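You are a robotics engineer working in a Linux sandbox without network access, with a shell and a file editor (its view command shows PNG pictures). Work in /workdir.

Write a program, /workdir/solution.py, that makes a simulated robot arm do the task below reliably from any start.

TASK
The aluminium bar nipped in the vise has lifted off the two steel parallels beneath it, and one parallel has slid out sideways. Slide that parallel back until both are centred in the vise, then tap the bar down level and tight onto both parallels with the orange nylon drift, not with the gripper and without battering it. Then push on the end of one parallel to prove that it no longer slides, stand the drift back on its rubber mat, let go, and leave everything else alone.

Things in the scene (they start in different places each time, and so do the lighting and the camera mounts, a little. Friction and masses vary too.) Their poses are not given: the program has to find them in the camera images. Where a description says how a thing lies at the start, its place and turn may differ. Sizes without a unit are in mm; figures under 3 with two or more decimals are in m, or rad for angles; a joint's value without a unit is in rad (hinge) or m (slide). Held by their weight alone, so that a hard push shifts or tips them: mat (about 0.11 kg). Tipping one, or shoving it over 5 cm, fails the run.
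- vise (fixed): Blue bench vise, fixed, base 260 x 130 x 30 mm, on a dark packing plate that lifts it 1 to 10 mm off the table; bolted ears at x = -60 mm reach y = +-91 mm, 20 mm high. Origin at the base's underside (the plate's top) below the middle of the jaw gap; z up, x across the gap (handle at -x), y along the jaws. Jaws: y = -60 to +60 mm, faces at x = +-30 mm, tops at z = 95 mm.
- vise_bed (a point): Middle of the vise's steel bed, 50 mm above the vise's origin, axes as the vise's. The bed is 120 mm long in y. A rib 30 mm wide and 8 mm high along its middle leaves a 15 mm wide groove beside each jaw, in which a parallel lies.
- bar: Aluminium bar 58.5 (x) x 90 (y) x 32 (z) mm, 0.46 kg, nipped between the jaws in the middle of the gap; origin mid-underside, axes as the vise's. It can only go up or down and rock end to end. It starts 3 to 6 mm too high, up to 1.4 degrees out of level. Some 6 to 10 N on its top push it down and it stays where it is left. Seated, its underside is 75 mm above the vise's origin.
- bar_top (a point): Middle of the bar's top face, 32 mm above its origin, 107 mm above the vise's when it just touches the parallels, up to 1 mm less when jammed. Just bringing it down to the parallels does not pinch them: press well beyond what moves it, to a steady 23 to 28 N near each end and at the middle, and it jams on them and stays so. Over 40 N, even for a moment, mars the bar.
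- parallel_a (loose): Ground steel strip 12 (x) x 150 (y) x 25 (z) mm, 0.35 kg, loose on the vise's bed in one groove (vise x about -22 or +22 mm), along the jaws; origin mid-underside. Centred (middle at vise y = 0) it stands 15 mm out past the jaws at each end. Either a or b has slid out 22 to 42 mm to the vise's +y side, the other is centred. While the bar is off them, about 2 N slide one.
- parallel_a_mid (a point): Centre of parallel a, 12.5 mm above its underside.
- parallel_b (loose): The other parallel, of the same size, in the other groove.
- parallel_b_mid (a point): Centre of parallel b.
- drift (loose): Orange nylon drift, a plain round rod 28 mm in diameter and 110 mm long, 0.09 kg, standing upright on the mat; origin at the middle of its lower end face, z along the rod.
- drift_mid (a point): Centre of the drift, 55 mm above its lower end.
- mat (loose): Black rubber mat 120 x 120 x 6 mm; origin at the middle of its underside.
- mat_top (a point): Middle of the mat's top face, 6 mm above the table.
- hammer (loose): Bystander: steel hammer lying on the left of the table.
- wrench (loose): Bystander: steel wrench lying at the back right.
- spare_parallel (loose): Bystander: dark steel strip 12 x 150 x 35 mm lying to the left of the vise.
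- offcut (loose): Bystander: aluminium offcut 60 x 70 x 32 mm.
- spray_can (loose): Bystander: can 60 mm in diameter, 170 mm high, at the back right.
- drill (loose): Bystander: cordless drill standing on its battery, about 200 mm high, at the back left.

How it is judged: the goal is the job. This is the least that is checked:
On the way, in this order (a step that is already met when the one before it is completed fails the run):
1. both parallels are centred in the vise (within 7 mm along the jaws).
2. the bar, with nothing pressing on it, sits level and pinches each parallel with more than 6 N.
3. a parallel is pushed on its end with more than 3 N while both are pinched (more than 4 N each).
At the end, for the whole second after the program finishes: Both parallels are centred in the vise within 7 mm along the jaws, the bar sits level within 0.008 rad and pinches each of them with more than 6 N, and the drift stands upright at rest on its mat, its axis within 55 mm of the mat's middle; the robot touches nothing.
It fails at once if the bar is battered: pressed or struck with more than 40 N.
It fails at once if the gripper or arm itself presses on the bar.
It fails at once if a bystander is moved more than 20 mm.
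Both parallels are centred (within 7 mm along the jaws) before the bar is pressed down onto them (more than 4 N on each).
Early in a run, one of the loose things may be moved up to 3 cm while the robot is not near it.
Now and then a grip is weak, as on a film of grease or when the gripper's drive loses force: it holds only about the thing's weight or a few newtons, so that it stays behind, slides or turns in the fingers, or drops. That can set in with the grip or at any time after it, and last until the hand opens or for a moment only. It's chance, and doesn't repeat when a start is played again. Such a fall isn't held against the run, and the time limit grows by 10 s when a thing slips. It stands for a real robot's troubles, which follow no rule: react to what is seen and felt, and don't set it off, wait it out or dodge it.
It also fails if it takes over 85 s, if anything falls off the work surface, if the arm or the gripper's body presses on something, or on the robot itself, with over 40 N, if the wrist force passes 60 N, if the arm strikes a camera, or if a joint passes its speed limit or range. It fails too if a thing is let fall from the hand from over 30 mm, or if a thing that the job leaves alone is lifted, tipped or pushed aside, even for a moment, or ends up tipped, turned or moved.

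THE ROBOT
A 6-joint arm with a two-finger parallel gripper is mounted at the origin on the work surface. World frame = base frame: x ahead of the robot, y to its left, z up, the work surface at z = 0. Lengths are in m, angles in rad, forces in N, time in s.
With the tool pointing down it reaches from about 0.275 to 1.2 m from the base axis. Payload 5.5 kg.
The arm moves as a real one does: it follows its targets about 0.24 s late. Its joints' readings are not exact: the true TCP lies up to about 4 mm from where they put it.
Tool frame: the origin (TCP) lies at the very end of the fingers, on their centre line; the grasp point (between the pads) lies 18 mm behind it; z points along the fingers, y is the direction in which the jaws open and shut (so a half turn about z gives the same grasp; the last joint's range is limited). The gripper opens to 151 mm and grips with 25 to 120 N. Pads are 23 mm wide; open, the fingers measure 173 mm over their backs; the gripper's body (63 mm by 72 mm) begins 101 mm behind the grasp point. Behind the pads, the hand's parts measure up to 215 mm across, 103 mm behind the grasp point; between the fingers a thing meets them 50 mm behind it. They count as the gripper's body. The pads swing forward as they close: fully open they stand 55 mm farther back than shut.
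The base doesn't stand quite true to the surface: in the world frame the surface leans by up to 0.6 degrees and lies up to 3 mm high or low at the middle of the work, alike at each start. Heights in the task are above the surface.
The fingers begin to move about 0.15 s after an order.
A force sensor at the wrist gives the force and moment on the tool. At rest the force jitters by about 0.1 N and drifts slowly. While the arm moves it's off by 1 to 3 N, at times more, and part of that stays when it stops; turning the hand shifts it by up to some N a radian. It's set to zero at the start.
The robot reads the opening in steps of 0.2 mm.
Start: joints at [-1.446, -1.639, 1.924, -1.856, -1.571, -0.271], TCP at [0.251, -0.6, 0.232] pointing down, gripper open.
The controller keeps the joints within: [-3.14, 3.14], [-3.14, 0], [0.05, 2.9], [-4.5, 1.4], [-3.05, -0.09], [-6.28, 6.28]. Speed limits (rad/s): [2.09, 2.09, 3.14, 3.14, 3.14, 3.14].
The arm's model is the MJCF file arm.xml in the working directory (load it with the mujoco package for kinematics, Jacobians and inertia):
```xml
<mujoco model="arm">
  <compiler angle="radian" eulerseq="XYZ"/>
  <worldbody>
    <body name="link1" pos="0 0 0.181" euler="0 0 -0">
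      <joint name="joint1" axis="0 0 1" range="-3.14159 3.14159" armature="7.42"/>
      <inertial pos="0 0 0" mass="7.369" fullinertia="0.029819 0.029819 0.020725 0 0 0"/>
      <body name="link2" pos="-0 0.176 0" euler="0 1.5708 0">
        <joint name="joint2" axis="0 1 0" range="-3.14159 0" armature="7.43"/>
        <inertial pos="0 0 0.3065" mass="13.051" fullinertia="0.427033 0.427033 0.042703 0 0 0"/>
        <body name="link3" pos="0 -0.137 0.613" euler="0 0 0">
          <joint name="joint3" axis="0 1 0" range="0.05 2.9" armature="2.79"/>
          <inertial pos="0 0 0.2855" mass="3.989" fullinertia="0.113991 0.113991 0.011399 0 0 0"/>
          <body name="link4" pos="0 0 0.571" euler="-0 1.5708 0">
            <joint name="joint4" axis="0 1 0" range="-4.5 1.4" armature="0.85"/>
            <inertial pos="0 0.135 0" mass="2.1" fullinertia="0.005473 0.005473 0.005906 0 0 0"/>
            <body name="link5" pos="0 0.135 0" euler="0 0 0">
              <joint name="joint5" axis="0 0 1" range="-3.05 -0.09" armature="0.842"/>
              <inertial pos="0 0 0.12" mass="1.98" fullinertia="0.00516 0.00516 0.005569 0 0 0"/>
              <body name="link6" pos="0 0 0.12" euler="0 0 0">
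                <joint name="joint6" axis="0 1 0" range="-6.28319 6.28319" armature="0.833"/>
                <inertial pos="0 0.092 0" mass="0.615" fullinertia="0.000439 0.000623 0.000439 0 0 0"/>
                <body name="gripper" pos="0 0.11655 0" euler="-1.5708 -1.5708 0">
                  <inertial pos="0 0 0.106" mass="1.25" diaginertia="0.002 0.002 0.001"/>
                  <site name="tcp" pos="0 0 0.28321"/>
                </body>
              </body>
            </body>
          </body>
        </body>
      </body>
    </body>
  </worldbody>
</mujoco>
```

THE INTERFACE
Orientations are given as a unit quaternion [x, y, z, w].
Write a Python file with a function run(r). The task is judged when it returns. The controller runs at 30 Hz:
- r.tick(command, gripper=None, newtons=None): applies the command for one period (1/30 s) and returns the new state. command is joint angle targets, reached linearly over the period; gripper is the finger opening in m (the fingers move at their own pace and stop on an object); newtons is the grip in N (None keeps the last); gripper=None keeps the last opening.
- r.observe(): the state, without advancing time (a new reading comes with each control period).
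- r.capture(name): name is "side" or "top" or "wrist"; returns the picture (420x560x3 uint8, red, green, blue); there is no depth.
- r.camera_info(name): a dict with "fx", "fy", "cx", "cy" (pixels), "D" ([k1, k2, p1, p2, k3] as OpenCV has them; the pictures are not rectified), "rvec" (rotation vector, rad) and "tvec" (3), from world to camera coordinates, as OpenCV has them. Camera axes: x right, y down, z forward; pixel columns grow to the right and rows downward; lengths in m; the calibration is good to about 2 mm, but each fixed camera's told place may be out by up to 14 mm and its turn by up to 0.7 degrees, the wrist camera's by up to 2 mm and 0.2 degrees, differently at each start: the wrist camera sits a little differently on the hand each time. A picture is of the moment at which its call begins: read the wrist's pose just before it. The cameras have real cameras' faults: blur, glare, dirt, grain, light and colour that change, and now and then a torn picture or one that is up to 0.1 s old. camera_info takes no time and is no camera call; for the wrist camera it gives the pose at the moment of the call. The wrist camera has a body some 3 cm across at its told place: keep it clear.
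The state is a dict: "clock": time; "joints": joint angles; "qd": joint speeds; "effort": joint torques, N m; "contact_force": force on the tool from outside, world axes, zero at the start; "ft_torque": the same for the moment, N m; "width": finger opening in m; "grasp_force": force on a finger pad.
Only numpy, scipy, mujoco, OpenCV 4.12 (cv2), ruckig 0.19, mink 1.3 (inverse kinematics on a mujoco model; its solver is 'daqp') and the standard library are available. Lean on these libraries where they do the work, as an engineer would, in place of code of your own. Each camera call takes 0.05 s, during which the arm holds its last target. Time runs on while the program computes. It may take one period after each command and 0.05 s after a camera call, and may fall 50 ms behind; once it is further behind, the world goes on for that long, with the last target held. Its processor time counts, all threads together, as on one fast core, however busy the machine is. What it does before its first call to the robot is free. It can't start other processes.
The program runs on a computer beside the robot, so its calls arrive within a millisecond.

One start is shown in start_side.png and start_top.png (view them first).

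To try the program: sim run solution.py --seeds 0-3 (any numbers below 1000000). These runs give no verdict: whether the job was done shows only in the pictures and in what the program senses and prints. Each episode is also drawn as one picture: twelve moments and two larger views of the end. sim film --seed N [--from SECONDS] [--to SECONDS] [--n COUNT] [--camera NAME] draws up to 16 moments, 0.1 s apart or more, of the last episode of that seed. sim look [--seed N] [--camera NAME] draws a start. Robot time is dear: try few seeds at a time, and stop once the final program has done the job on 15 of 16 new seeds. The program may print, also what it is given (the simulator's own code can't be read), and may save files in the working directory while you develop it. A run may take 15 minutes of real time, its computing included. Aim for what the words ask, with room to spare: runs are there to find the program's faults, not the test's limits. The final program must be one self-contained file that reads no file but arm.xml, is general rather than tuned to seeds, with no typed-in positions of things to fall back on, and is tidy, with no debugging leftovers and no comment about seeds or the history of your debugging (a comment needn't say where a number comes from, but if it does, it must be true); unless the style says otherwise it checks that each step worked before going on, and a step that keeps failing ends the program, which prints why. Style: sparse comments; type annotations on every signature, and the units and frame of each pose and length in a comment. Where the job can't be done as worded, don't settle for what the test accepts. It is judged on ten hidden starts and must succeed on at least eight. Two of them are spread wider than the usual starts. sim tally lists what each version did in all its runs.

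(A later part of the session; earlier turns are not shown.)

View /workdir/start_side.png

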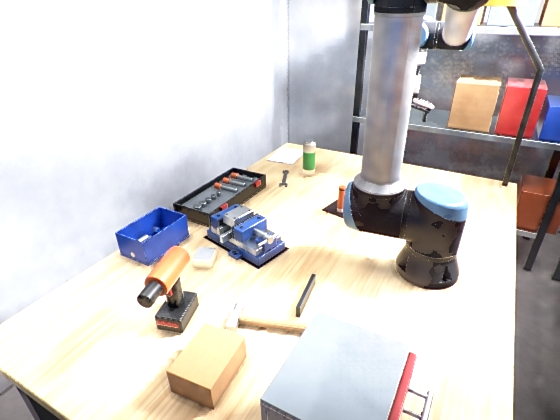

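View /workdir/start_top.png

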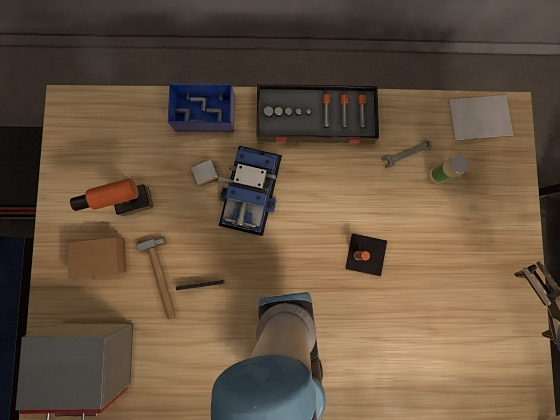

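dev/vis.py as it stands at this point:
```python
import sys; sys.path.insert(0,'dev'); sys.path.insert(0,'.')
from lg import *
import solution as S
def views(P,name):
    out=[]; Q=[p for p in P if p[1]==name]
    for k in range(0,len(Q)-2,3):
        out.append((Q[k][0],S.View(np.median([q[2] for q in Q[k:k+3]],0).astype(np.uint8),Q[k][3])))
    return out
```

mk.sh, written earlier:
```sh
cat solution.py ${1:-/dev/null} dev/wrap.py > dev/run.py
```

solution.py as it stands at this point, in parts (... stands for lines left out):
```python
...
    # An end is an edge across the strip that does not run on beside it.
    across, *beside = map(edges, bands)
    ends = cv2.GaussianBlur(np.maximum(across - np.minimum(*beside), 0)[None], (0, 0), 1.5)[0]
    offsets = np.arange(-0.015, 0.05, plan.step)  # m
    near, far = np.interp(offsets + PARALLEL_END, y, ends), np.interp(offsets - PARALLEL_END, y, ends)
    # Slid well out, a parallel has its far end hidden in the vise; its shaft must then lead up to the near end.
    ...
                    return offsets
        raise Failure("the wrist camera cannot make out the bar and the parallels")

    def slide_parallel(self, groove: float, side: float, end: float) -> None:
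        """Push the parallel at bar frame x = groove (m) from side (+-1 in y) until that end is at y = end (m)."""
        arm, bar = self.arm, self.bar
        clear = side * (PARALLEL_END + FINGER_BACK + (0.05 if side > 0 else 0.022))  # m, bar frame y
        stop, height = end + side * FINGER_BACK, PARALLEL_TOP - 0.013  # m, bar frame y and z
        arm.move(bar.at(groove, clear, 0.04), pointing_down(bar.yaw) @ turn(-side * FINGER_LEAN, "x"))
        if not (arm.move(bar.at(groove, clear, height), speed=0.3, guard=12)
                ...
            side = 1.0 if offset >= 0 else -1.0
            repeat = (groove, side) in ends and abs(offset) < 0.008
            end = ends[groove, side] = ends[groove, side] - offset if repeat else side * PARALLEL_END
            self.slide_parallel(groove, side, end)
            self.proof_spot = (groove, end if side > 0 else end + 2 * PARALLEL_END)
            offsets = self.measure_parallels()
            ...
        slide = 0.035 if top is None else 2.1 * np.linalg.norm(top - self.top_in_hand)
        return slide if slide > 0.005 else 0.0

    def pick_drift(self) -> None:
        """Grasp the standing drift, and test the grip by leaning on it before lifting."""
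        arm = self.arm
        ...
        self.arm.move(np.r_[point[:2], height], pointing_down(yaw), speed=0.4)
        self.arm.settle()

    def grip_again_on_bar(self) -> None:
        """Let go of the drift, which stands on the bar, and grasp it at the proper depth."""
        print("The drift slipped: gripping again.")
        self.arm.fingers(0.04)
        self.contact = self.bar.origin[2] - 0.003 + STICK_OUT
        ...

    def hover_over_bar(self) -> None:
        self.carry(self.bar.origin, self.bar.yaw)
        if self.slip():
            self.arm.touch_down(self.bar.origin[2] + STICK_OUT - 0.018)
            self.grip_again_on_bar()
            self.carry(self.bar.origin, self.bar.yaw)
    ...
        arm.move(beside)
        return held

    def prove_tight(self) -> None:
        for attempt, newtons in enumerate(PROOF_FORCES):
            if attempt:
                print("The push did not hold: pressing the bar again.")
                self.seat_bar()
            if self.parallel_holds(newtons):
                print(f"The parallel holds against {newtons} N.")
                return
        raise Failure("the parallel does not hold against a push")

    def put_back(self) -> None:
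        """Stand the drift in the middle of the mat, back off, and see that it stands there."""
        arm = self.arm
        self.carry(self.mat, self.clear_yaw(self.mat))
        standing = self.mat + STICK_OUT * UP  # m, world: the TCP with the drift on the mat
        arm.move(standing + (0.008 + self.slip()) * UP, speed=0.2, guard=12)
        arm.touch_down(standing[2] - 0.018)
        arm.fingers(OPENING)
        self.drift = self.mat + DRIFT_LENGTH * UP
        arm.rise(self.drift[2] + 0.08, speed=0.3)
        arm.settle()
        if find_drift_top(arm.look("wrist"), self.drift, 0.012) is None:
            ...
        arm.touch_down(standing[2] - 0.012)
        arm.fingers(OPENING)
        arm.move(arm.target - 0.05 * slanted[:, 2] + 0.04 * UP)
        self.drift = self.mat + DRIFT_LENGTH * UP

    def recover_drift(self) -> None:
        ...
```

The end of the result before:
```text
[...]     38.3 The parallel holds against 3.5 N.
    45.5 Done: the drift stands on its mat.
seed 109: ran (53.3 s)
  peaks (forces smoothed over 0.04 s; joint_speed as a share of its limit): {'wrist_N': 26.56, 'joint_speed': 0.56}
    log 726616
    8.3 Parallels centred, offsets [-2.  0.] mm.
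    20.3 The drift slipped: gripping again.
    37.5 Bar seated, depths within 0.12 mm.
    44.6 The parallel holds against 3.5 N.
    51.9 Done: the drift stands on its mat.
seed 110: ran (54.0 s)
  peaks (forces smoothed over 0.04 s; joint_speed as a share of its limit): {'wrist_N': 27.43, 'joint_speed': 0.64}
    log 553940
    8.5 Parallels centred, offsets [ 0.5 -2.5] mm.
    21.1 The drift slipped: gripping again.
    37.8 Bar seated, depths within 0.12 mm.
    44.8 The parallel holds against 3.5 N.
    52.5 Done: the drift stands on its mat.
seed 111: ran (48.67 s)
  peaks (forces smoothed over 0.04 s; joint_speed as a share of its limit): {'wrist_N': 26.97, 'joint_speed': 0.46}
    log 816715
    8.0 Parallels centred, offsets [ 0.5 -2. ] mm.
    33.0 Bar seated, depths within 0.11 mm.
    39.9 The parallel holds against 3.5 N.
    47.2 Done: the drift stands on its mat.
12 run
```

```bash
cd /workdir; cat > dev/an.py <<'E'
import sys; sys.path.insert(0,'dev')
from vis import *
for n in sys.argv[1:]:
    A,P,T=load(n); t=A[:,0]
    tp=[x for x,s in T if 'holds' in s]; ts=[x for x,s in T if 'seated' in s]
    if not tp: print(n,T); continue
    w=A[(t>tp[0]-4.2)&(t<tp[0])]; z=w[w[:,6]<w[-1,6]+.6]; z=z[3:]
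    f=np.linalg.norm(z[:,12:14]-np.median(z[:8,12:14],0),axis=1)/.459; F=np.linalg.norm(z[:,7:9]-np.median(z[:8,7:9],0),axis=1)
    k=np.flatnonzero(f>3.3); k0=np.flatnonzero(f>.5)[0]; d=lambda a,b:np.linalg.norm(z[a,4:6]-z[b,4:6])
    h=A[(t>13)&(t<ts[0])&(A[:,10]<29)]; base=np.median(h[h[:,9]<np.percentile(h[:,9],25)+1,9]); fz=h[:,9]-base
    print(n,'proof max %.2f (force sensor %.2f) >3.3 for %.2fs gap %.1f travel %.2f creep %.2f | press max %.1f, s>23N %.1f | grasp min %.0f'%(f.max(),F[k].mean(),len(k)/30,d(0,k0),d(k0,k[-3]),d(k[0],k[-3]),fz.max(),(fz>23).sum()/30,np.percentile(A[(t>13.5)&(t<tp[0])&(A[:,10]<28),11],3)))
E
python dev/an.py 443458 589343 130304 573387 805855 554241 388645 223206 690837 726616 553940 816715
python - <<'E'
import sys; sys.path.insert(0,'dev')
from vis import *
o=[];ims=[]
for n in '805855 223206 726616 553940'.split():
    A,P,T=load(n); A=A[(A[:,0]>12)&(A[:,0]<25)]
    o.append(plot(A[:,0],[(n+' Fz',A[:,9]),('z',np.clip(A[:,6],155,215)),('grasp',A[:,11])],800,170))
    ims+=[v.image[80:300,200:400,::-1] for t,v in views(P,'wrist') if 12<t<46][:5]
cv2.imwrite('plot.png',sheet(o,2)); cv2.imwrite('m.png',sheet(ims,5))
E
```

View /workdir/plot.png

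View /workdir/m.png

```text
443458 proof max 3.46 (force sensor 3.88) >3.3 for 0.73s gap 3.3 travel 0.34 creep 0.01 | press max 27.2, s>23N 4.8 | grasp min 80
589343 proof max 3.48 (force sensor 3.11) >3.3 for 0.73s gap 3.5 travel 0.34 creep 0.02 | press max 26.9, s>23N 5.2 | grasp min 80
130304 proof max 3.50 (force sensor 3.31) >3.3 for 0.73s gap 3.6 travel 0.33 creep 0.01 | press max 26.9, s>23N 5.3 | grasp min 80
573387 proof max 3.49 (force sensor 3.68) >3.3 for 0.77s gap 3.9 travel 0.30 creep 0.02 | press max 26.8, s>23N 4.6 | grasp min 80
805855 proof max 3.48 (force sensor 3.80) >3.3 for 0.80s gap 3.6 travel 0.36 creep 0.02 | press max 27.2, s>23N 5.0 | grasp min 80
554241 proof max 3.48 (force sensor 3.04) >3.3 for 0.73s gap 4.0 travel 0.38 creep 0.02 | press max 27.1, s>23N 5.5 | grasp min 80
388645 proof max 3.47 (force sensor 3.67) >3.3 for 0.70s gap 3.0 travel 0.31 creep 0.01 | press max 27.0, s>23N 5.0 | grasp min 80
223206 proof max 3.47 (force sensor 3.18) >3.3 for 0.73s gap 3.4 travel 0.31 creep 0.03 | press max 27.0, s>23N 5.2 | grasp min 25
690837 proof max 3.48 (force sensor 3.58) >3.3 for 0.80s gap 3.1 travel 0.28 creep 0.02 | press max 27.0, s>23N 5.0 | grasp min 80
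726616 proof max 3.48 (force sensor 3.45) >3.3 for 0.73s gap 3.6 travel 0.35 creep 0.02 | press max 27.0, s>23N 5.2 | grasp min 26
553940 proof max 3.49 (force sensor 3.06) >3.3 for 0.77s gap 3.6 travel 0.33 creep 0.02 | press max 27.2, s>23N 4.9 | grasp min 9
816715 proof max 3.48 (force sensor 3.94) >3.3 for 0.70s gap 3.5 travel 0.29 creep 0.02 | press max 27.2, s>23N 4.6 | grasp min 80
```

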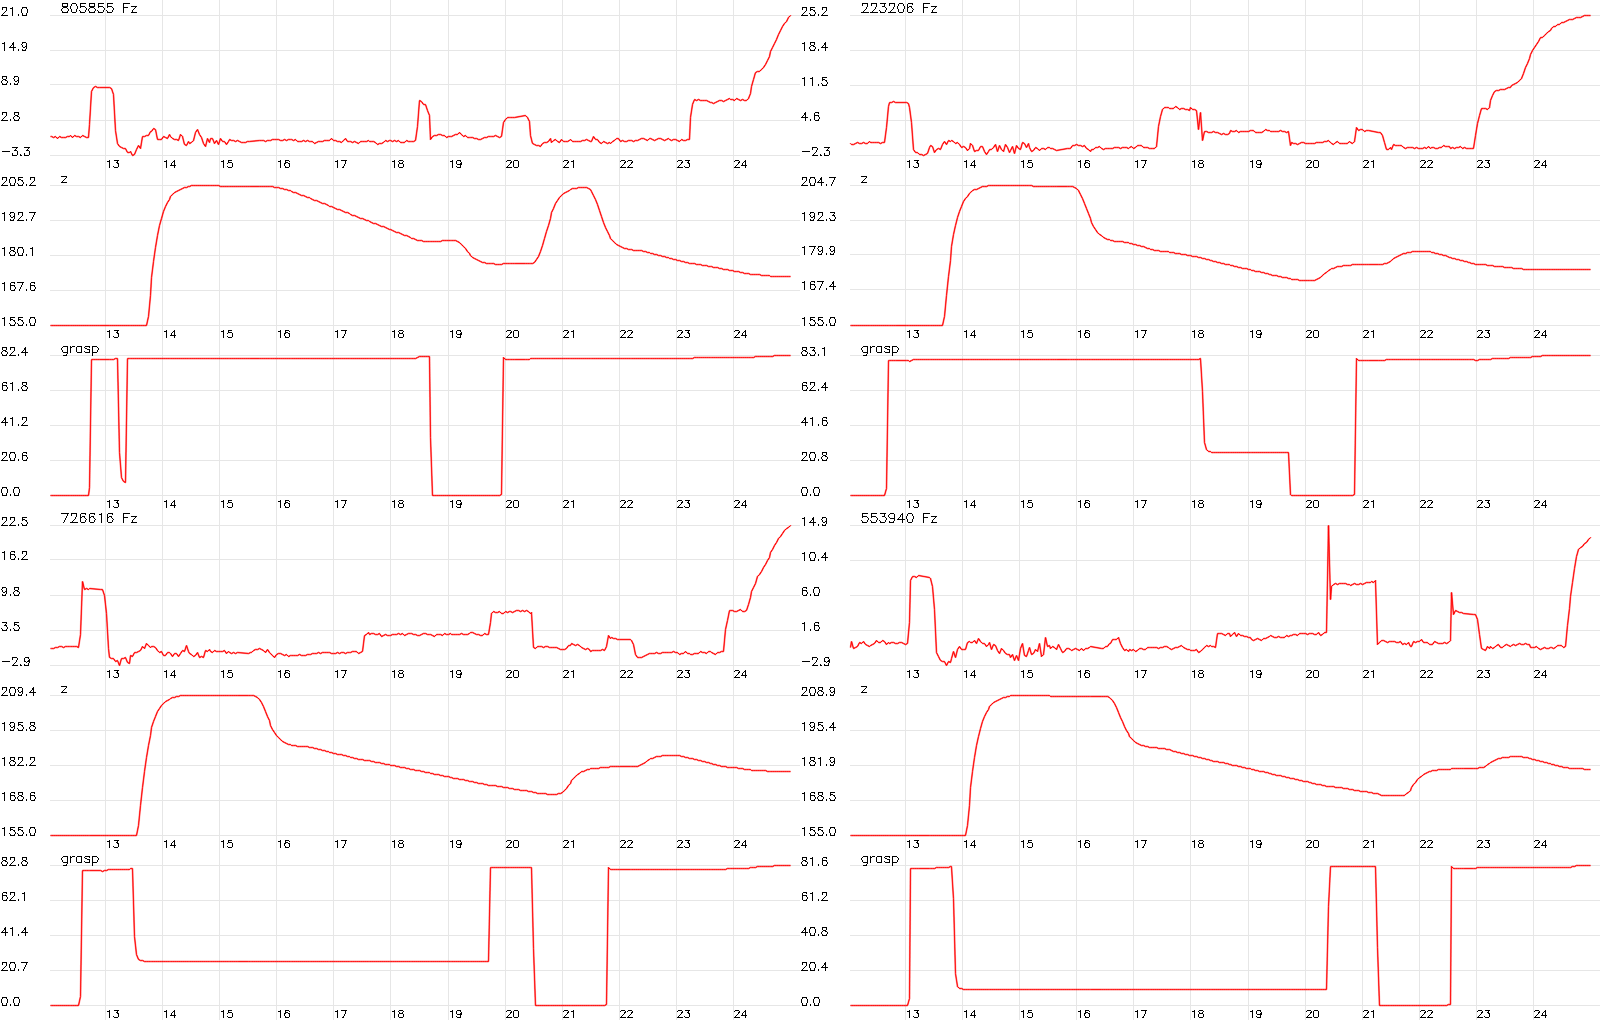

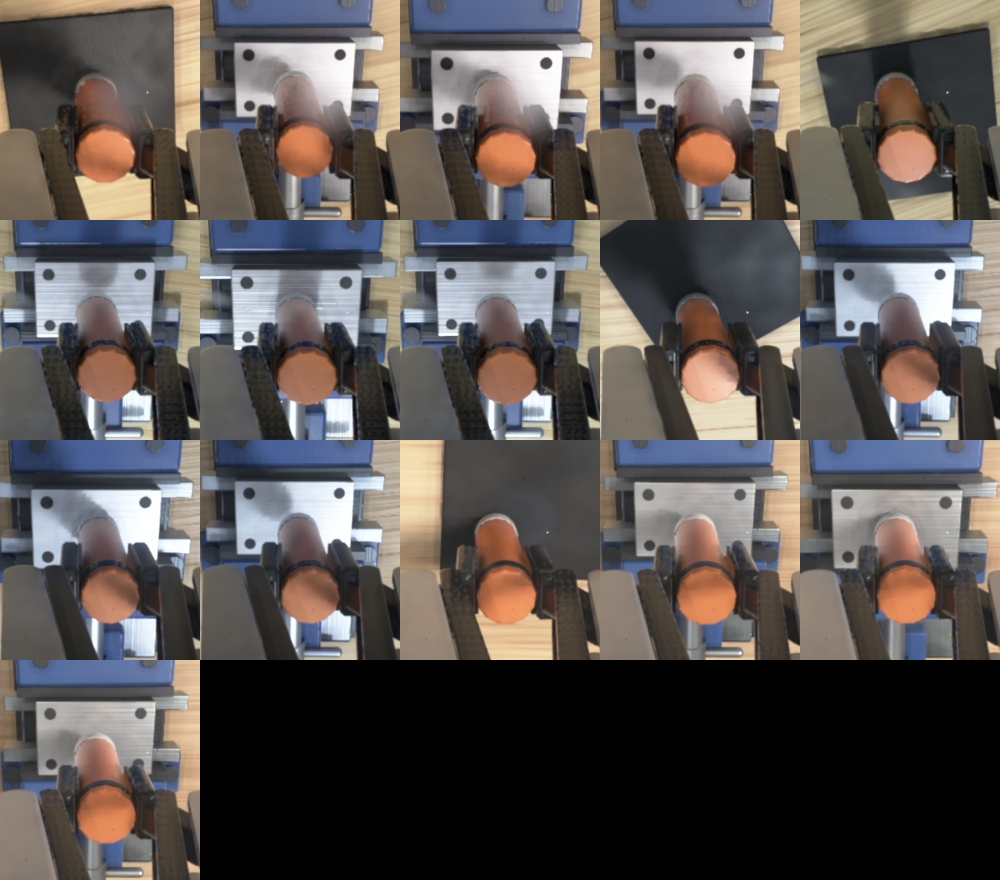

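```bash
cd /workdir; python - <<'E'
s=open('solution.py').read()
def rep(a,b,n=1):
    global s
    assert s.count(a)==n,(s.count(a),a); s=s.replace(a,b)
def between(a,b,new):
    global s
    i=s.index(a); j=s.index(b,i); s=s[:i]+new+s[j:]
rep("np.arange(-0.015, 0.05, plan.step)","np.arange(-0.015, 0.055, plan.step)")
between('    def slide_parallel','        stop, height =','''    def slide_parallel(self, groove: float, offset: float, end: float) -> None:
        """Push the parallel at x = groove, offset along y, until its outer end is at y = end (all m, bar frame)."""
        arm, bar, side = self.arm, self.bar, np.sign(end)
        clear = side * (PARALLEL_END + FINGER_BACK + max(abs(offset) + 0.01, 0.05 * side))  # m, bar frame y
''')
rep("self.slide_parallel(groove, side, end)","self.slide_parallel(groove, offset, end)")
between('    def pick_drift','    def grip_again_on_bar','''    def grip_is_sound(self) -> bool:
        return self.arm.state["grasp_force"] > 0.7 * GRIP_FORCE and not self.slip()

    def lift(self) -> None:
        """Raise the drift until its tip clears the vise."""
        self.arm.rise(self.bar.origin[2] + STICK_OUT + 0.025, speed=0.3)

    def carry(self, point: Array, yaw: float) -> None:
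        """Bring the drift over point (m, world)."""
        self.lift()
        self.arm.move(np.r_[point[:2], self.arm.target[2]], pointing_down(yaw), speed=0.4)
        self.arm.settle()

    def set_down(self, grip: Array) -> None:
        """Stand the drift down and let go; grip (m, world) is where the TCP ends if the drift has not slid."""
        self.arm.move(grip + (0.008 + self.slip()) * UP, speed=0.2, guard=12)
        self.arm.touch_down(grip[2] - 0.018)
        self.arm.fingers(OPENING)

    def bears_load(self, unloaded: float) -> bool:
        """Lean on the standing drift and tell whether the grip carries 6 N more than the unloaded reading."""
        arm = self.arm
        for _ in range(25):
            if arm.force()[2] - unloaded > 6:
                return True
            arm.step(arm.target - 0.002 * DT * UP, arm.rotation)
        return False

    def pick_drift(self) -> None:
        """Grasp and lift the standing drift, checking the grip before and after the lift."""
        arm = self.arm
        self.sight_drift()
        grip = self.drift - GRIP_DEPTH * UP  # m, world
        arm.move(self.drift + 0.02 * UP)
        for _ in range(3):
            if not arm.move(grip, speed=0.2, guard=12):
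                raise Dropped("the fingers struck something on the way down to the drift")
            arm.settle()
            unloaded = arm.average(arm.force)[2]
            self.take_hold()
            if self.bears_load(unloaded):
                self.lift()
                arm.settle()
                if self.grip_is_sound():
                    self.contact = self.bar.origin[2] + STICK_OUT
                    return
                self.set_down(grip)
            else:
                arm.fingers(OPENING)
            print("The grip is weak: gripping again.")
        raise Failure("the fingers cannot get a firm grip on the drift")

''')
rep("        if self.slip():\n","        if not self.grip_is_sound():\n")
rep('print("The drift slipped: gripping again.")','print("The grip gave way: gripping again.")')
between('    def prove_tight','    def put_back','''    def prove_tight(self) -> None:
        forces = list(PROOF_FORCES)
        for _ in range(3):
            if self.parallel_holds(forces[0]):
                print(f"The parallel holds against {forces[0]} N.")
                return
            if self.grip_is_sound():
                forces.pop(0)
                if not forces:
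                    break
                print("The parallel gave way: pressing the bar again.")
                self.seat_bar()
        raise Failure("the parallel does not hold against a push")

''')
between('        standing = self.mat + STICK_OUT * UP','        self.drift = self.mat + DRIFT_LENGTH * UP\n        arm.rise','        self.set_down(self.mat + STICK_OUT * UP)\n')
open('solution.py','w').write(s)
E
cat > dev/t5.py <<'E'

def _after(cls,name,nth,ticks,actions):
    f=getattr(cls,name); n=[0]
    def g(self,*a,**k):
        n[0]+=1
        if n[0]==nth:
            arm=self if cls is Arm else self.arm; t=arm.tick; c=[0]
            def tick(opening=None,newtons=None):
                c[0]+=1
                if c[0]-ticks in actions: opening=actions[c[0]-ticks]; print('INJECT',opening)
                t(opening,newtons)
            arm.tick=tick
        return f(self,*a,**k)
    setattr(cls,name,g)
_run0=run
def run(r):
    k=int(abs(r.camera_info('top')['tvec'][0])*1e8%1e6)
    if k==443458: _after(Job,'lift',1,1,{0:.032,40:0.})          # stays behind
    if k==589343: _after(Arm,'push',5,30,{0:.034,12:0.})         # drops beside the vise
    if k==130304: _after(Job,'put_back',1,30,{0:.034,9:0.})      # drops on the way back
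    if k==573387: _after(Arm,'push',3,45,{0:.0285})              # loose during the third press
    _run0(r)
_fit=fit_drift
def fit_drift(*a):
    r=_fit(*a); print('fit',r); return r
E
sh dev/mk.sh dev/t5.py; sim run dev/run.py --seeds 100-103 | grep -v -e printed
```

```text
seed 100: ran (61.07 s)
  peaks (forces smoothed over 0.04 s; joint_speed as a share of its limit): {'wrist_N': 26.81, 'joint_speed': 0.62}
    log 443458
    8.5 Parallels centred, offsets [0.  0.5] mm.
    14.5 INJECT 0.032
    16.0 INJECT 0.0
    16.3 Looking for the drift: the drift slid out of the fingers.
    19.6 fit (array([ 0.44276889, -0.37486081,  0.113     ]), array([-0., -0., -1.]))
    44.5 Bar seated, depths within 0.12 mm.
    51.3 The parallel holds against 3.5 N.
    59.6 Done: the drift stands on its mat.
seed 101: ran (64.13 s)
  peaks (forces smoothed over 0.04 s; joint_speed as a share of its limit): {'wrist_N': 26.79, 'joint_speed': 0.64}
    log 589343
    8.3 Parallels centred, offsets [0.5 1.5] mm.
    33.4 Bar seated, depths within 0.12 mm.
    36.9 INJECT 0.034
    37.3 INJECT 0.0
    37.6 Looking for the drift: the drift slid out of the fingers.
    41.0 fit (array([0.55806808, 0.13366283, 0.113     ]), array([-0., -0., -1.]))
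    55.9 The parallel holds against 3.5 N.
    62.7 Done: the drift stands on its mat.
seed 102: ran (76.35 s)
  peaks (forces smoothed over 0.04 s; joint_speed as a share of its limit): {'wrist_N': 26.76, 'joint_speed': 0.68}
    log 130304
    8.2 Parallels centred, offsets [0.5 2. ] mm.
    32.7 Bar seated, depths within 0.10 mm.
    39.6 The parallel holds against 3.5 N.
    40.6 INJECT 0.034
    40.9 INJECT 0.0
    41.2 Looking for the drift: the drift slid out of the fingers.
    44.4 fit (array([ 0.55497264, -0.15435821,  0.016     ]), array([ 0.0629575 , -0.99801621, -0.        ]))
    74.9 Done: the drift stands on its mat.
seed 103: ran (60.65 s)
  peaks (forces smoothed over 0.04 s; joint_speed as a share of its limit): {'wrist_N': 27.48, 'joint_speed': 0.62}
    log 573387
    8.4 Parallels centred, offsets [-0.5  0.5] mm.
    27.8 INJECT 0.0285
    28.4 The grip gave way: gripping again.
    44.9 Bar seated, depths within 0.17 mm.
    51.9 The parallel holds against 3.5 N.
    59.2 Done: the drift stands on its mat.
seed 100 drawn, picture: /workdir/pics/film_61_100.png
seed 101 drawn, picture: /workdir/pics/film_61_101.png
seed 102 drawn, picture: /workdir/pics/film_61_102.png
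seed 103 drawn, picture: /workdir/pics/film_61_103.png
4 run
```

View /workdir/pics/film_61_101.png

View /workdir/pics/film_61_102.png

```bash
cd /workdir; python dev/lg.py 589343 36 64; sed -n '/^class Job/,$p' solution.py; awk 'length>120' solution.py
```

View /workdir/plot.png

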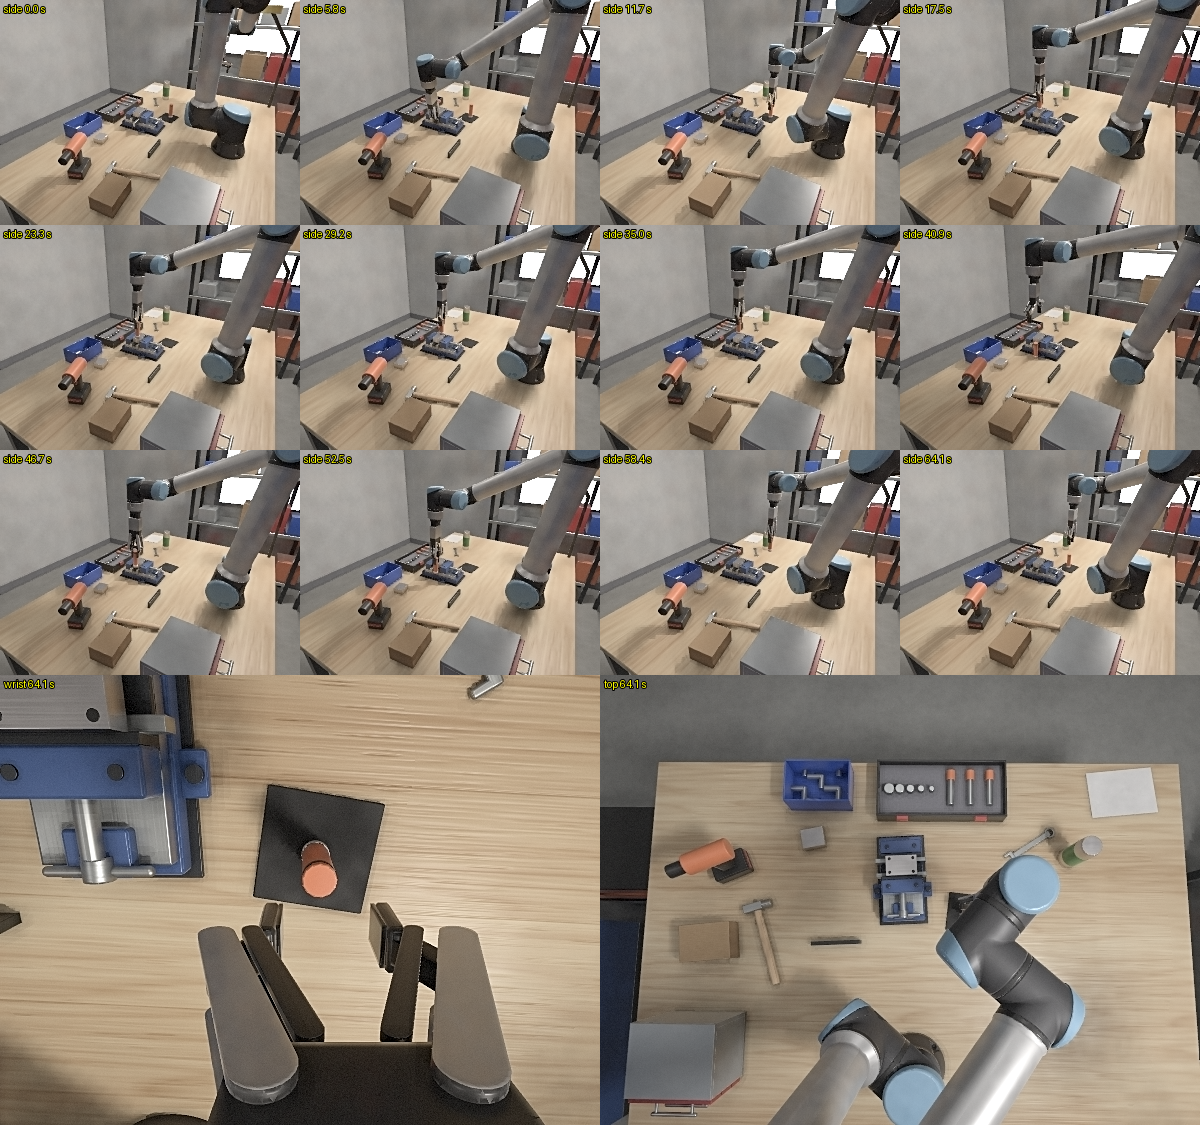

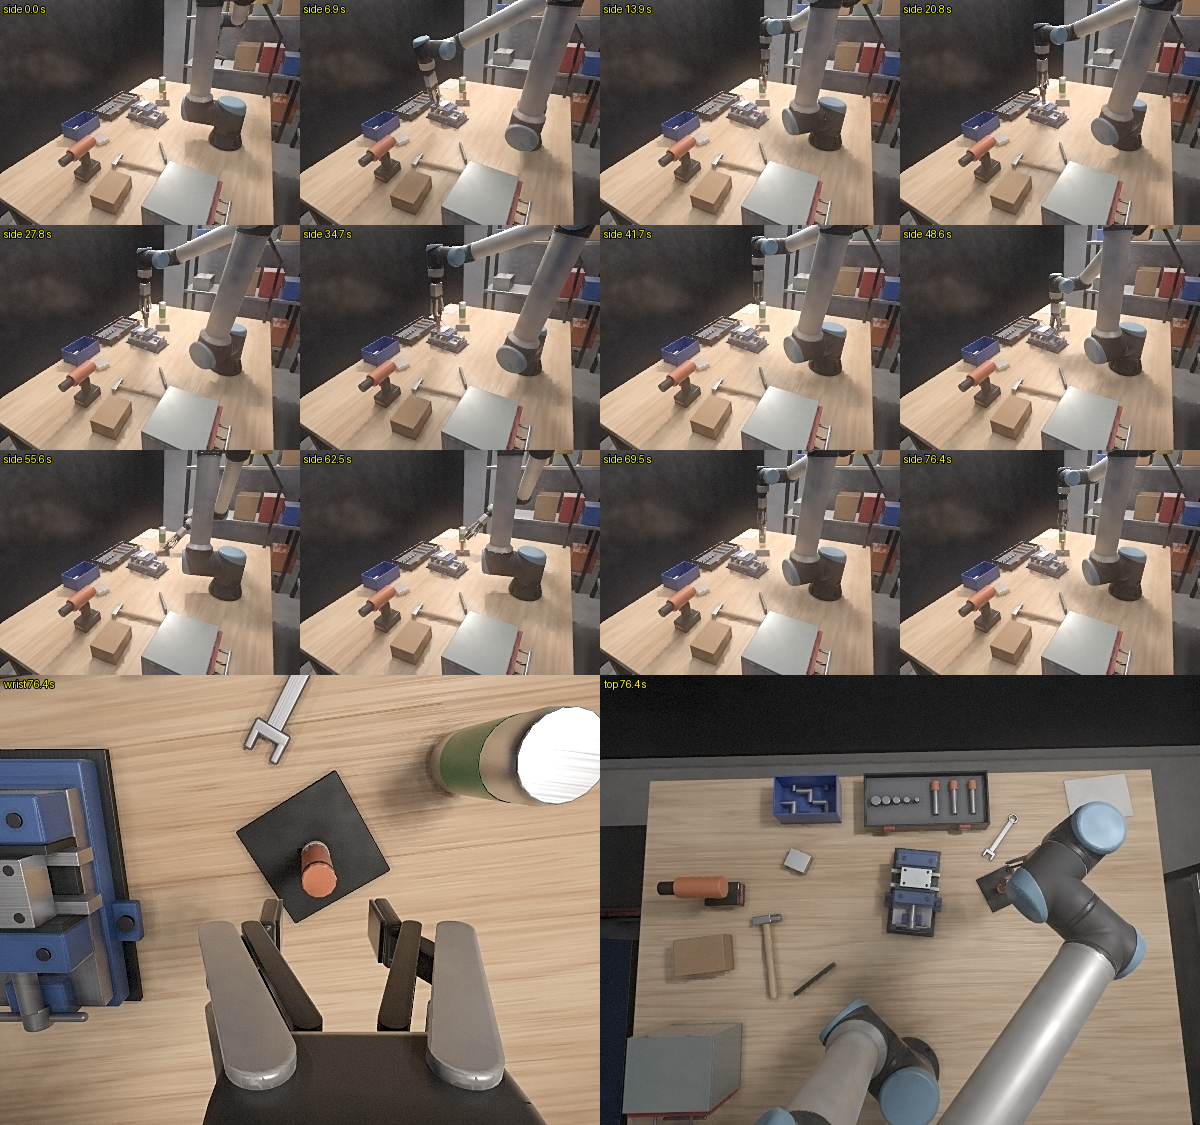

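```text
class Job:
    """The steps of the job and what has been learnt about the scene."""

    def __init__(self, arm: Arm) -> None:
        self.arm = arm
        self.home = arm.target  # m, world; out of the top camera's way
        for _ in range(4):
            self.overview = arm.look("top")
            vise, mat = find_vise(self.overview), find_mat(self.overview, WORK_AREA, 0.35, 0.6, 0.005)
            if vise and mat:
                break
        else:
            raise Failure("the top camera does not show the " + ("mat" if vise else "vise"))
        self.bar = vise
        self.can = find_can(self.overview)  # m, world
        self.mat = mat.origin  # m, world: the middle of its top
        self.drift = find_drift_on_mat(self.overview, mat)  # m, world: its top when last seen standing
        self.first_drift = self.drift  # m, world: its top in the overview
        self.proof_spot = (GROOVES[0], PARALLEL_END)  # m, bar frame x and y of the end that is to be pushed
        self.contact = 0.0  # m, world z of the TCP when the drift's tip meets the bar
        self.top_in_hand = np.zeros(3)  # m, tool frame: where the camera put the drift's top when it was grasped

    def measure_parallels(self) -> list[float]:
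        """Refine the bar frame and return each parallel's offset (m, bar frame y)."""
        for x, y in ((-0.045, -0.016), (-0.03, -0.004), (-0.06, -0.028), (-0.03, -0.028)):  # m, bar frame
            view = self.arm.look_from(self.bar.at(x, y, 0.095), self.bar.yaw)
            bar = find_bar(view, self.bar)
            if bar:
                self.bar = bar
                offsets = [find_parallel(view, bar, groove) for groove in GROOVES]
                if None not in offsets:
                    return offsets
        raise Failure("the wrist camera cannot make out the bar and the parallels")

    def slide_parallel(self, groove: float, offset: float, end: float) -> None:
        """Push the parallel at x = groove, offset along y, until its outer end is at y = end (all m, bar frame)."""
        arm, bar, side = self.arm, self.bar, np.sign(end)
        clear = side * (PARALLEL_END + FINGER_BACK + max(abs(offset) + 0.01, 0.05 * side))  # m, bar frame y
        stop, height = end + side * FINGER_BACK, PARALLEL_TOP - 0.013  # m, bar frame y and z
        arm.move(bar.at(groove, clear, 0.04), pointing_down(bar.yaw) @ turn(-side * FINGER_LEAN, "x"))
        if not (arm.move(bar.at(groove, clear, height), speed=0.3, guard=12)
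                and arm.move(bar.at(groove, stop, height), speed=0.04, guard=12)):
            raise Failure("something blocks the parallel or the way to it")
        arm.settle()
        arm.move(bar.at(groove, stop + side * 0.01, height))
        arm.rise(bar.origin[2] + 0.04)

    def centre_parallels(self) -> None:
        self.arm.tick(0.0, GRIP_FORCE)
        offsets = self.measure_parallels()
        ends = {}  # m, bar frame y at which the fingers last left an end, by groove and side
        for _ in range(4):
            offset, groove = max(zip(offsets, GROOVES), key=lambda item: abs(item[0]))
            side = 1.0 if offset >= 0 else -1.0
            repeat = (groove, side) in ends and abs(offset) < 0.008
            end = ends[groove, side] = ends[groove, side] - offset if repeat else side * PARALLEL_END
            self.slide_parallel(groove, offset, end)
            self.proof_spot = (groove, end if side > 0 else end + 2 * PARALLEL_END)
            offsets = self.measure_parallels()
            if np.abs(offsets).max() <= CENTRED:
                print(f"Parallels centred, offsets {np.round(np.array(offsets) * 1000, 1)} mm.")
                return
        raise Failure("the parallels will not come to the middle")

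    def clearance(self, point: Array) -> float:
        """Level distance (m) from point (m, world) to the nearer of the vise and the spray can."""
        local = (turn(-self.bar.yaw) @ (point - self.bar.origin))[:2]  # m, bar frame
        vise = np.linalg.norm(local - np.clip(local, [-0.16, -PARALLEL_END], [0.1, PARALLEL_END]))
        return vise if self.can is None else min(vise, np.linalg.norm((point - self.can)[:2]) - 0.03)

    def clear_yaw(self, point: Array) -> float:
        """Tool yaw, as near the vise's as may be, that leaves room for the open fingers at point (m, world)."""
        def room(yaw: float) -> float:
            return min(0.05, *(self.clearance(Frame(point, yaw).at(0, side, 0)) for side in (-0.06, 0.06)))

        return max(self.bar.yaw + np.radians([0, 30, -30, 60, -60, 90]), key=room)

    def sight_drift(self) -> None:
        """Update the standing drift's and the mat's positions with the wrist camera."""
        self.arm.tick(OPENING)
        self.arm.rise(self.bar.origin[2] + 0.06)
        for _ in range(3):
            above = Frame(self.drift, self.clear_yaw(self.drift))
            view = self.arm.look_from(above.at(-0.03, 0, 0.125), above.yaw)
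            top = find_drift_top(view, self.drift, 0.07)
            if top is None:
                break
            self.drift = top
            if np.linalg.norm(top - above.origin) < 0.035:
                mat = find_mat(view, self.mat, 0.06, 0.06, 0.003)
                self.mat = mat.origin if mat else self.mat
                return
        raise Dropped("the drift is not standing where it was")

    def held_top(self) -> Array | None:
        """Where the wrist camera puts the held drift's top (m, tool frame), taken to be at its usual depth."""
        position, rotation = self.arm.pose(self.arm.state["joints"])
        top = find_drift_top(self.arm.look("wrist"), position + GRIP_DEPTH * UP, 0.022)
        return None if top is None else rotation.T @ (top - position)

    def take_hold(self) -> None:
        self.arm.grasp(GRIP_FORCE)
        top = self.held_top()
        self.top_in_hand = -GRIP_DEPTH * UP if top is None else top

    def slip(self) -> float:
        """How far (m) the drift may have slid in the fingers; 0 if it has kept its place."""
        top = self.held_top()
        # From the camera's slant, a slide along the fingers shows as a shift across them of about half as much.
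        slide = 0.035 if top is None else 2.1 * np.linalg.norm(top - self.top_in_hand)
        return slide if slide > 0.005 else 0.0

    def grip_is_sound(self) -> bool:
        return self.arm.state["grasp_force"] > 0.7 * GRIP_FORCE and not self.slip()

    def lift(self) -> None:
        """Raise the drift until its tip clears the vise."""
        self.arm.rise(self.bar.origin[2] + STICK_OUT + 0.025, speed=0.3)

    def carry(self, point: Array, yaw: float) -> None:
        """Bring the drift over point (m, world)."""
        self.lift()
        self.arm.move(np.r_[point[:2], self.arm.target[2]], pointing_down(yaw), speed=0.4)
        self.arm.settle()

    def set_down(self, grip: Array) -> None:
        """Stand the drift down and let go; grip (m, world) is where the TCP ends if the drift has not slid."""
        self.arm.move(grip + (0.008 + self.slip()) * UP, speed=0.2, guard=12)
        self.arm.touch_down(grip[2] - 0.018)
        self.arm.fingers(OPENING)

    def bears_load(self, unloaded: float) -> bool:
        """Lean on the standing drift and tell whether the grip carries 6 N more than the unloaded reading."""
        arm = self.arm
        for _ in range(25):
            if arm.force()[2] - unloaded > 6:
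                return True
            arm.step(arm.target - 0.002 * DT * UP, arm.rotation)
        return False

    def pick_drift(self) -> None:
        """Grasp and lift the standing drift, checking the grip before and after the lift."""
        arm = self.arm
        self.sight_drift()
        grip = self.drift - GRIP_DEPTH * UP  # m, world
        arm.move(self.drift + 0.02 * UP)
        for _ in range(3):
            if not arm.move(grip, speed=0.2, guard=12):
                raise Dropped("the fingers struck something on the way down to the drift")
            arm.settle()
            unloaded = arm.average(arm.force)[2]
            self.take_hold()
            if self.bears_load(unloaded):
                self.lift()
                arm.settle()
                if self.grip_is_sound():
                    self.contact = self.bar.origin[2] + STICK_OUT
                    return
                self.set_down(grip)
            else:
                arm.fingers(OPENING)
            print("The grip is weak: gripping again.")
        raise Failure("the fingers cannot get a firm grip on the drift")

    def grip_again_on_bar(self) -> None:
        """Let go of the drift, which stands on the bar, and grasp it at the proper depth."""
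        print("The grip gave way: gripping again.")
        self.arm.fingers(0.04)
        self.contact = self.bar.origin[2] - 0.003 + STICK_OUT
        self.arm.move(np.r_[self.arm.target[:2], self.contact], speed=0.1)
        self.take_hold()

    def hover_over_bar(self) -> None:
        self.carry(self.bar.origin, self.bar.yaw)
        if not self.grip_is_sound():
            self.arm.touch_down(self.bar.origin[2] + STICK_OUT - 0.018)
            self.grip_again_on_bar()
            self.carry(self.bar.origin, self.bar.yaw)

    def seat_bar(self) -> None:
        """Press in the middle, near each end and in the middle again, until all come to the same depth."""
        arm = self.arm
        self.hover_over_bar()
        for _ in range(4):
            gap, give, depths = 0.005, 0.009, []  # m
            for y in PRESS_SPOTS:
                arm.rise(self.contact + gap)
                arm.move(np.r_[self.bar.at(0, y, 0)[:2], self.contact + gap], speed=0.2)
                if not arm.push(-UP, PRESS_FORCE, gap + give + 0.003, give):
                    self.grip_again_on_bar()
                    break
                depths.append(arm.position()[2])
                self.contact, gap, give = depths[-1] + 0.0005, 0.002, 0.003
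            else:
                if np.ptp(depths) < 0.001:
                    print(f"Bar seated, depths within {np.ptp(depths) * 1000:.2f} mm.")
                    return
        raise Failure("the bar will not press down firm and level")

    def parallel_holds(self, newtons: float) -> bool:
        """Push the side of the drift against a parallel's end and tell whether the parallel stays put."""
        arm = self.arm
        groove, end = self.proof_spot
        self.hover_over_bar()
        above = np.r_[self.bar.at(groove, end + DRIFT_RADIUS + 0.0035, 0)[:2], arm.target[2]]  # m, world
        beside = np.r_[above[:2], self.contact - 0.045]  # m, world: the tip 13 mm below the parallel's top
        arm.move(above, speed=0.3)
        if not arm.move(beside, speed=0.2, guard=12):
            return False
        held = arm.push(-turn(self.bar.yaw)[:, 1], newtons, 0.009, 0.001)
        arm.move(beside)
        return held

    def prove_tight(self) -> None:
        forces = list(PROOF_FORCES)
        for _ in range(3):
            if self.parallel_holds(forces[0]):
                print(f"The parallel holds against {forces[0]} N.")
                return
            if self.grip_is_sound():
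                forces.pop(0)
                if not forces:
                    break
                print("The parallel gave way: pressing the bar again.")
                self.seat_bar()
        raise Failure("the parallel does not hold against a push")

    def put_back(self) -> None:
        """Stand the drift in the middle of the mat, back off, and see that it stands there."""
        arm = self.arm
        self.carry(self.mat, self.clear_yaw(self.mat))
        self.set_down(self.mat + STICK_OUT * UP)
        self.drift = self.mat + DRIFT_LENGTH * UP
        arm.rise(self.drift[2] + 0.08, speed=0.3)
        arm.settle()
        if find_drift_top(arm.look("wrist"), self.drift, 0.012) is None:
            raise Dropped("the drift did not stay standing on the mat")

    def locate_drift(self) -> tuple[Array, Array]:
        """World position (m) of the lost drift's top end, and the unit vector from there to its tip."""
        arm = self.arm
        height = self.bar.origin[2] + 0.13  # m, world z
        arm.rise(height)
        arm.tick(0.15)
        near = np.r_[arm.target[:2], 0.03]  # m, world
        for attempt in range(4):
            if near is None or attempt == 2:
                arm.move(np.r_[self.home[:2], height], pointing_down(heading(self.home)))
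                arm.settle()
                near = find_moved_drift(arm.look("top"), self.overview, self.first_drift)
                if near is None:
                    continue
            views, outlines = [], []
            for side in (-0.05, 0.05):  # m, across the line from the base
                above = Frame(np.r_[near[:2], height], heading(near))
                view = arm.look_from(above.at(0, side, 0), above.yaw)
                outline = drift_outline(view, near)
                if outline is None:
                    near = None
                    break
                views.append(view)
                outlines.append(outline)
                near = view.on_plane(outline, near[2]).mean(0)
            # The two pictures disagree while the drift is still rolling.
            pose = None if near is None else fit_drift(views, outlines, near)
            if pose:
                return pose
        raise Failure("the drift is lost")

    def stand_up(self, top: Array, axis: Array) -> None:
        """Stand the lying drift on the mat; top (m, world) is its top end, axis the unit vector to its tip."""
        arm = self.arm
        grip = 0.04  # m from the top end
        square = pointing_down(heading(axis)) @ turn(np.arcsin(axis[2]), "y")
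        pick = top + grip * axis + 0.007 * square[:, 2]  # m, world
        pick[2] = max(pick[2], 0.006)
        arm.tick(OPENING)
        arm.move(np.r_[pick[:2], arm.target[2]], square)
        arm.move(pick - 0.03 * square[:, 2])
        if not any(arm.move(pick + lift * UP, speed=0.03, guard=8) for lift in (0.0, 0.005)):
            raise Failure("the fallen drift lies where the fingers cannot get around it")
        arm.grasp(LIGHT_GRIP)

        def room(frame: Frame) -> float:
            return min(0.1, *(self.clearance(frame.at(-back, 0, 0)) for back in (0.1, 0.15, 0.2)))

        # Lay it on the mat with its top end toward open table, and grasp it again with the hand leaning that way.
        lying = max((Frame(self.mat, heading(self.mat) + np.radians(angle)) for angle in (90, 70, 120, 150, 180)),
                    key=room)
        pivot = lying.at(grip - DRIFT_LENGTH / 2, 0, DRIFT_RADIUS)  # m, world, on the drift's axis
        arm.rise(self.bar.origin[2] + 0.03)
        arm.move(np.r_[pivot[:2], arm.target[2]], pointing_down(lying.yaw))
        arm.move(pivot, speed=0.3)
        arm.touch_down(pivot[2] - 0.012)
        pivot[2] = arm.target[2] + 0.007
        arm.fingers(0.036)
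        slanted = pointing_down(lying.yaw) @ turn(np.pi / 4, "y")
        arm.move(pivot + 0.002 * slanted[:, 2], slanted)
        arm.grasp(LIGHT_GRIP)

        # Half a turn about the slanted tool's axis brings it upright.
        arm.move(self.mat + 0.13 * UP)
        quarter = turn(-np.copysign(np.pi / 2, arm.joints[5]))
        for _ in range(2):
            arm.move(arm.target, arm.rotation @ quarter)
        standing = self.mat + (DRIFT_LENGTH - grip) * UP + 0.002 * slanted[:, 2]  # m, world
        arm.move(standing + 0.009 * UP, speed=0.2)
        arm.touch_down(standing[2] - 0.012)
        arm.fingers(OPENING)
        arm.move(arm.target - 0.05 * slanted[:, 2] + 0.04 * UP)
        self.drift = self.mat + DRIFT_LENGTH * UP

    def recover_drift(self) -> None:
        top, axis = self.locate_drift()
        if axis[2] < -0.95:
            self.drift = top
        elif abs(axis[2]) < 0.5:
            self.stand_up(top, axis)
        else:
            raise Failure("the fallen drift leans on something and cannot be picked up")

    def with_drift(self, step: Callable[[], None]) -> None:
        """Do a step with the drift in hand, fetching it first and again whenever it is lost."""
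        for attempt in range(4):
            try:
                if attempt:
                    self.recover_drift()
                if not self.arm.holding:
                    self.pick_drift()
                step()
                return
            except Dropped as why:
                print(f"Looking for the drift: {why}.")
        raise Failure("the drift keeps getting away")


def run(r: Any) -> None:
    try:
        job = Job(Arm(r))
        job.centre_parallels()
        try:
            job.with_drift(job.seat_bar)
            job.with_drift(job.prove_tight)
        finally:
            if job.arm.holding:
                job.with_drift(job.put_back)
        print("Done: the drift stands on its mat.")
    except Failure as why:
        print(f"Stopped: {why}.")
```

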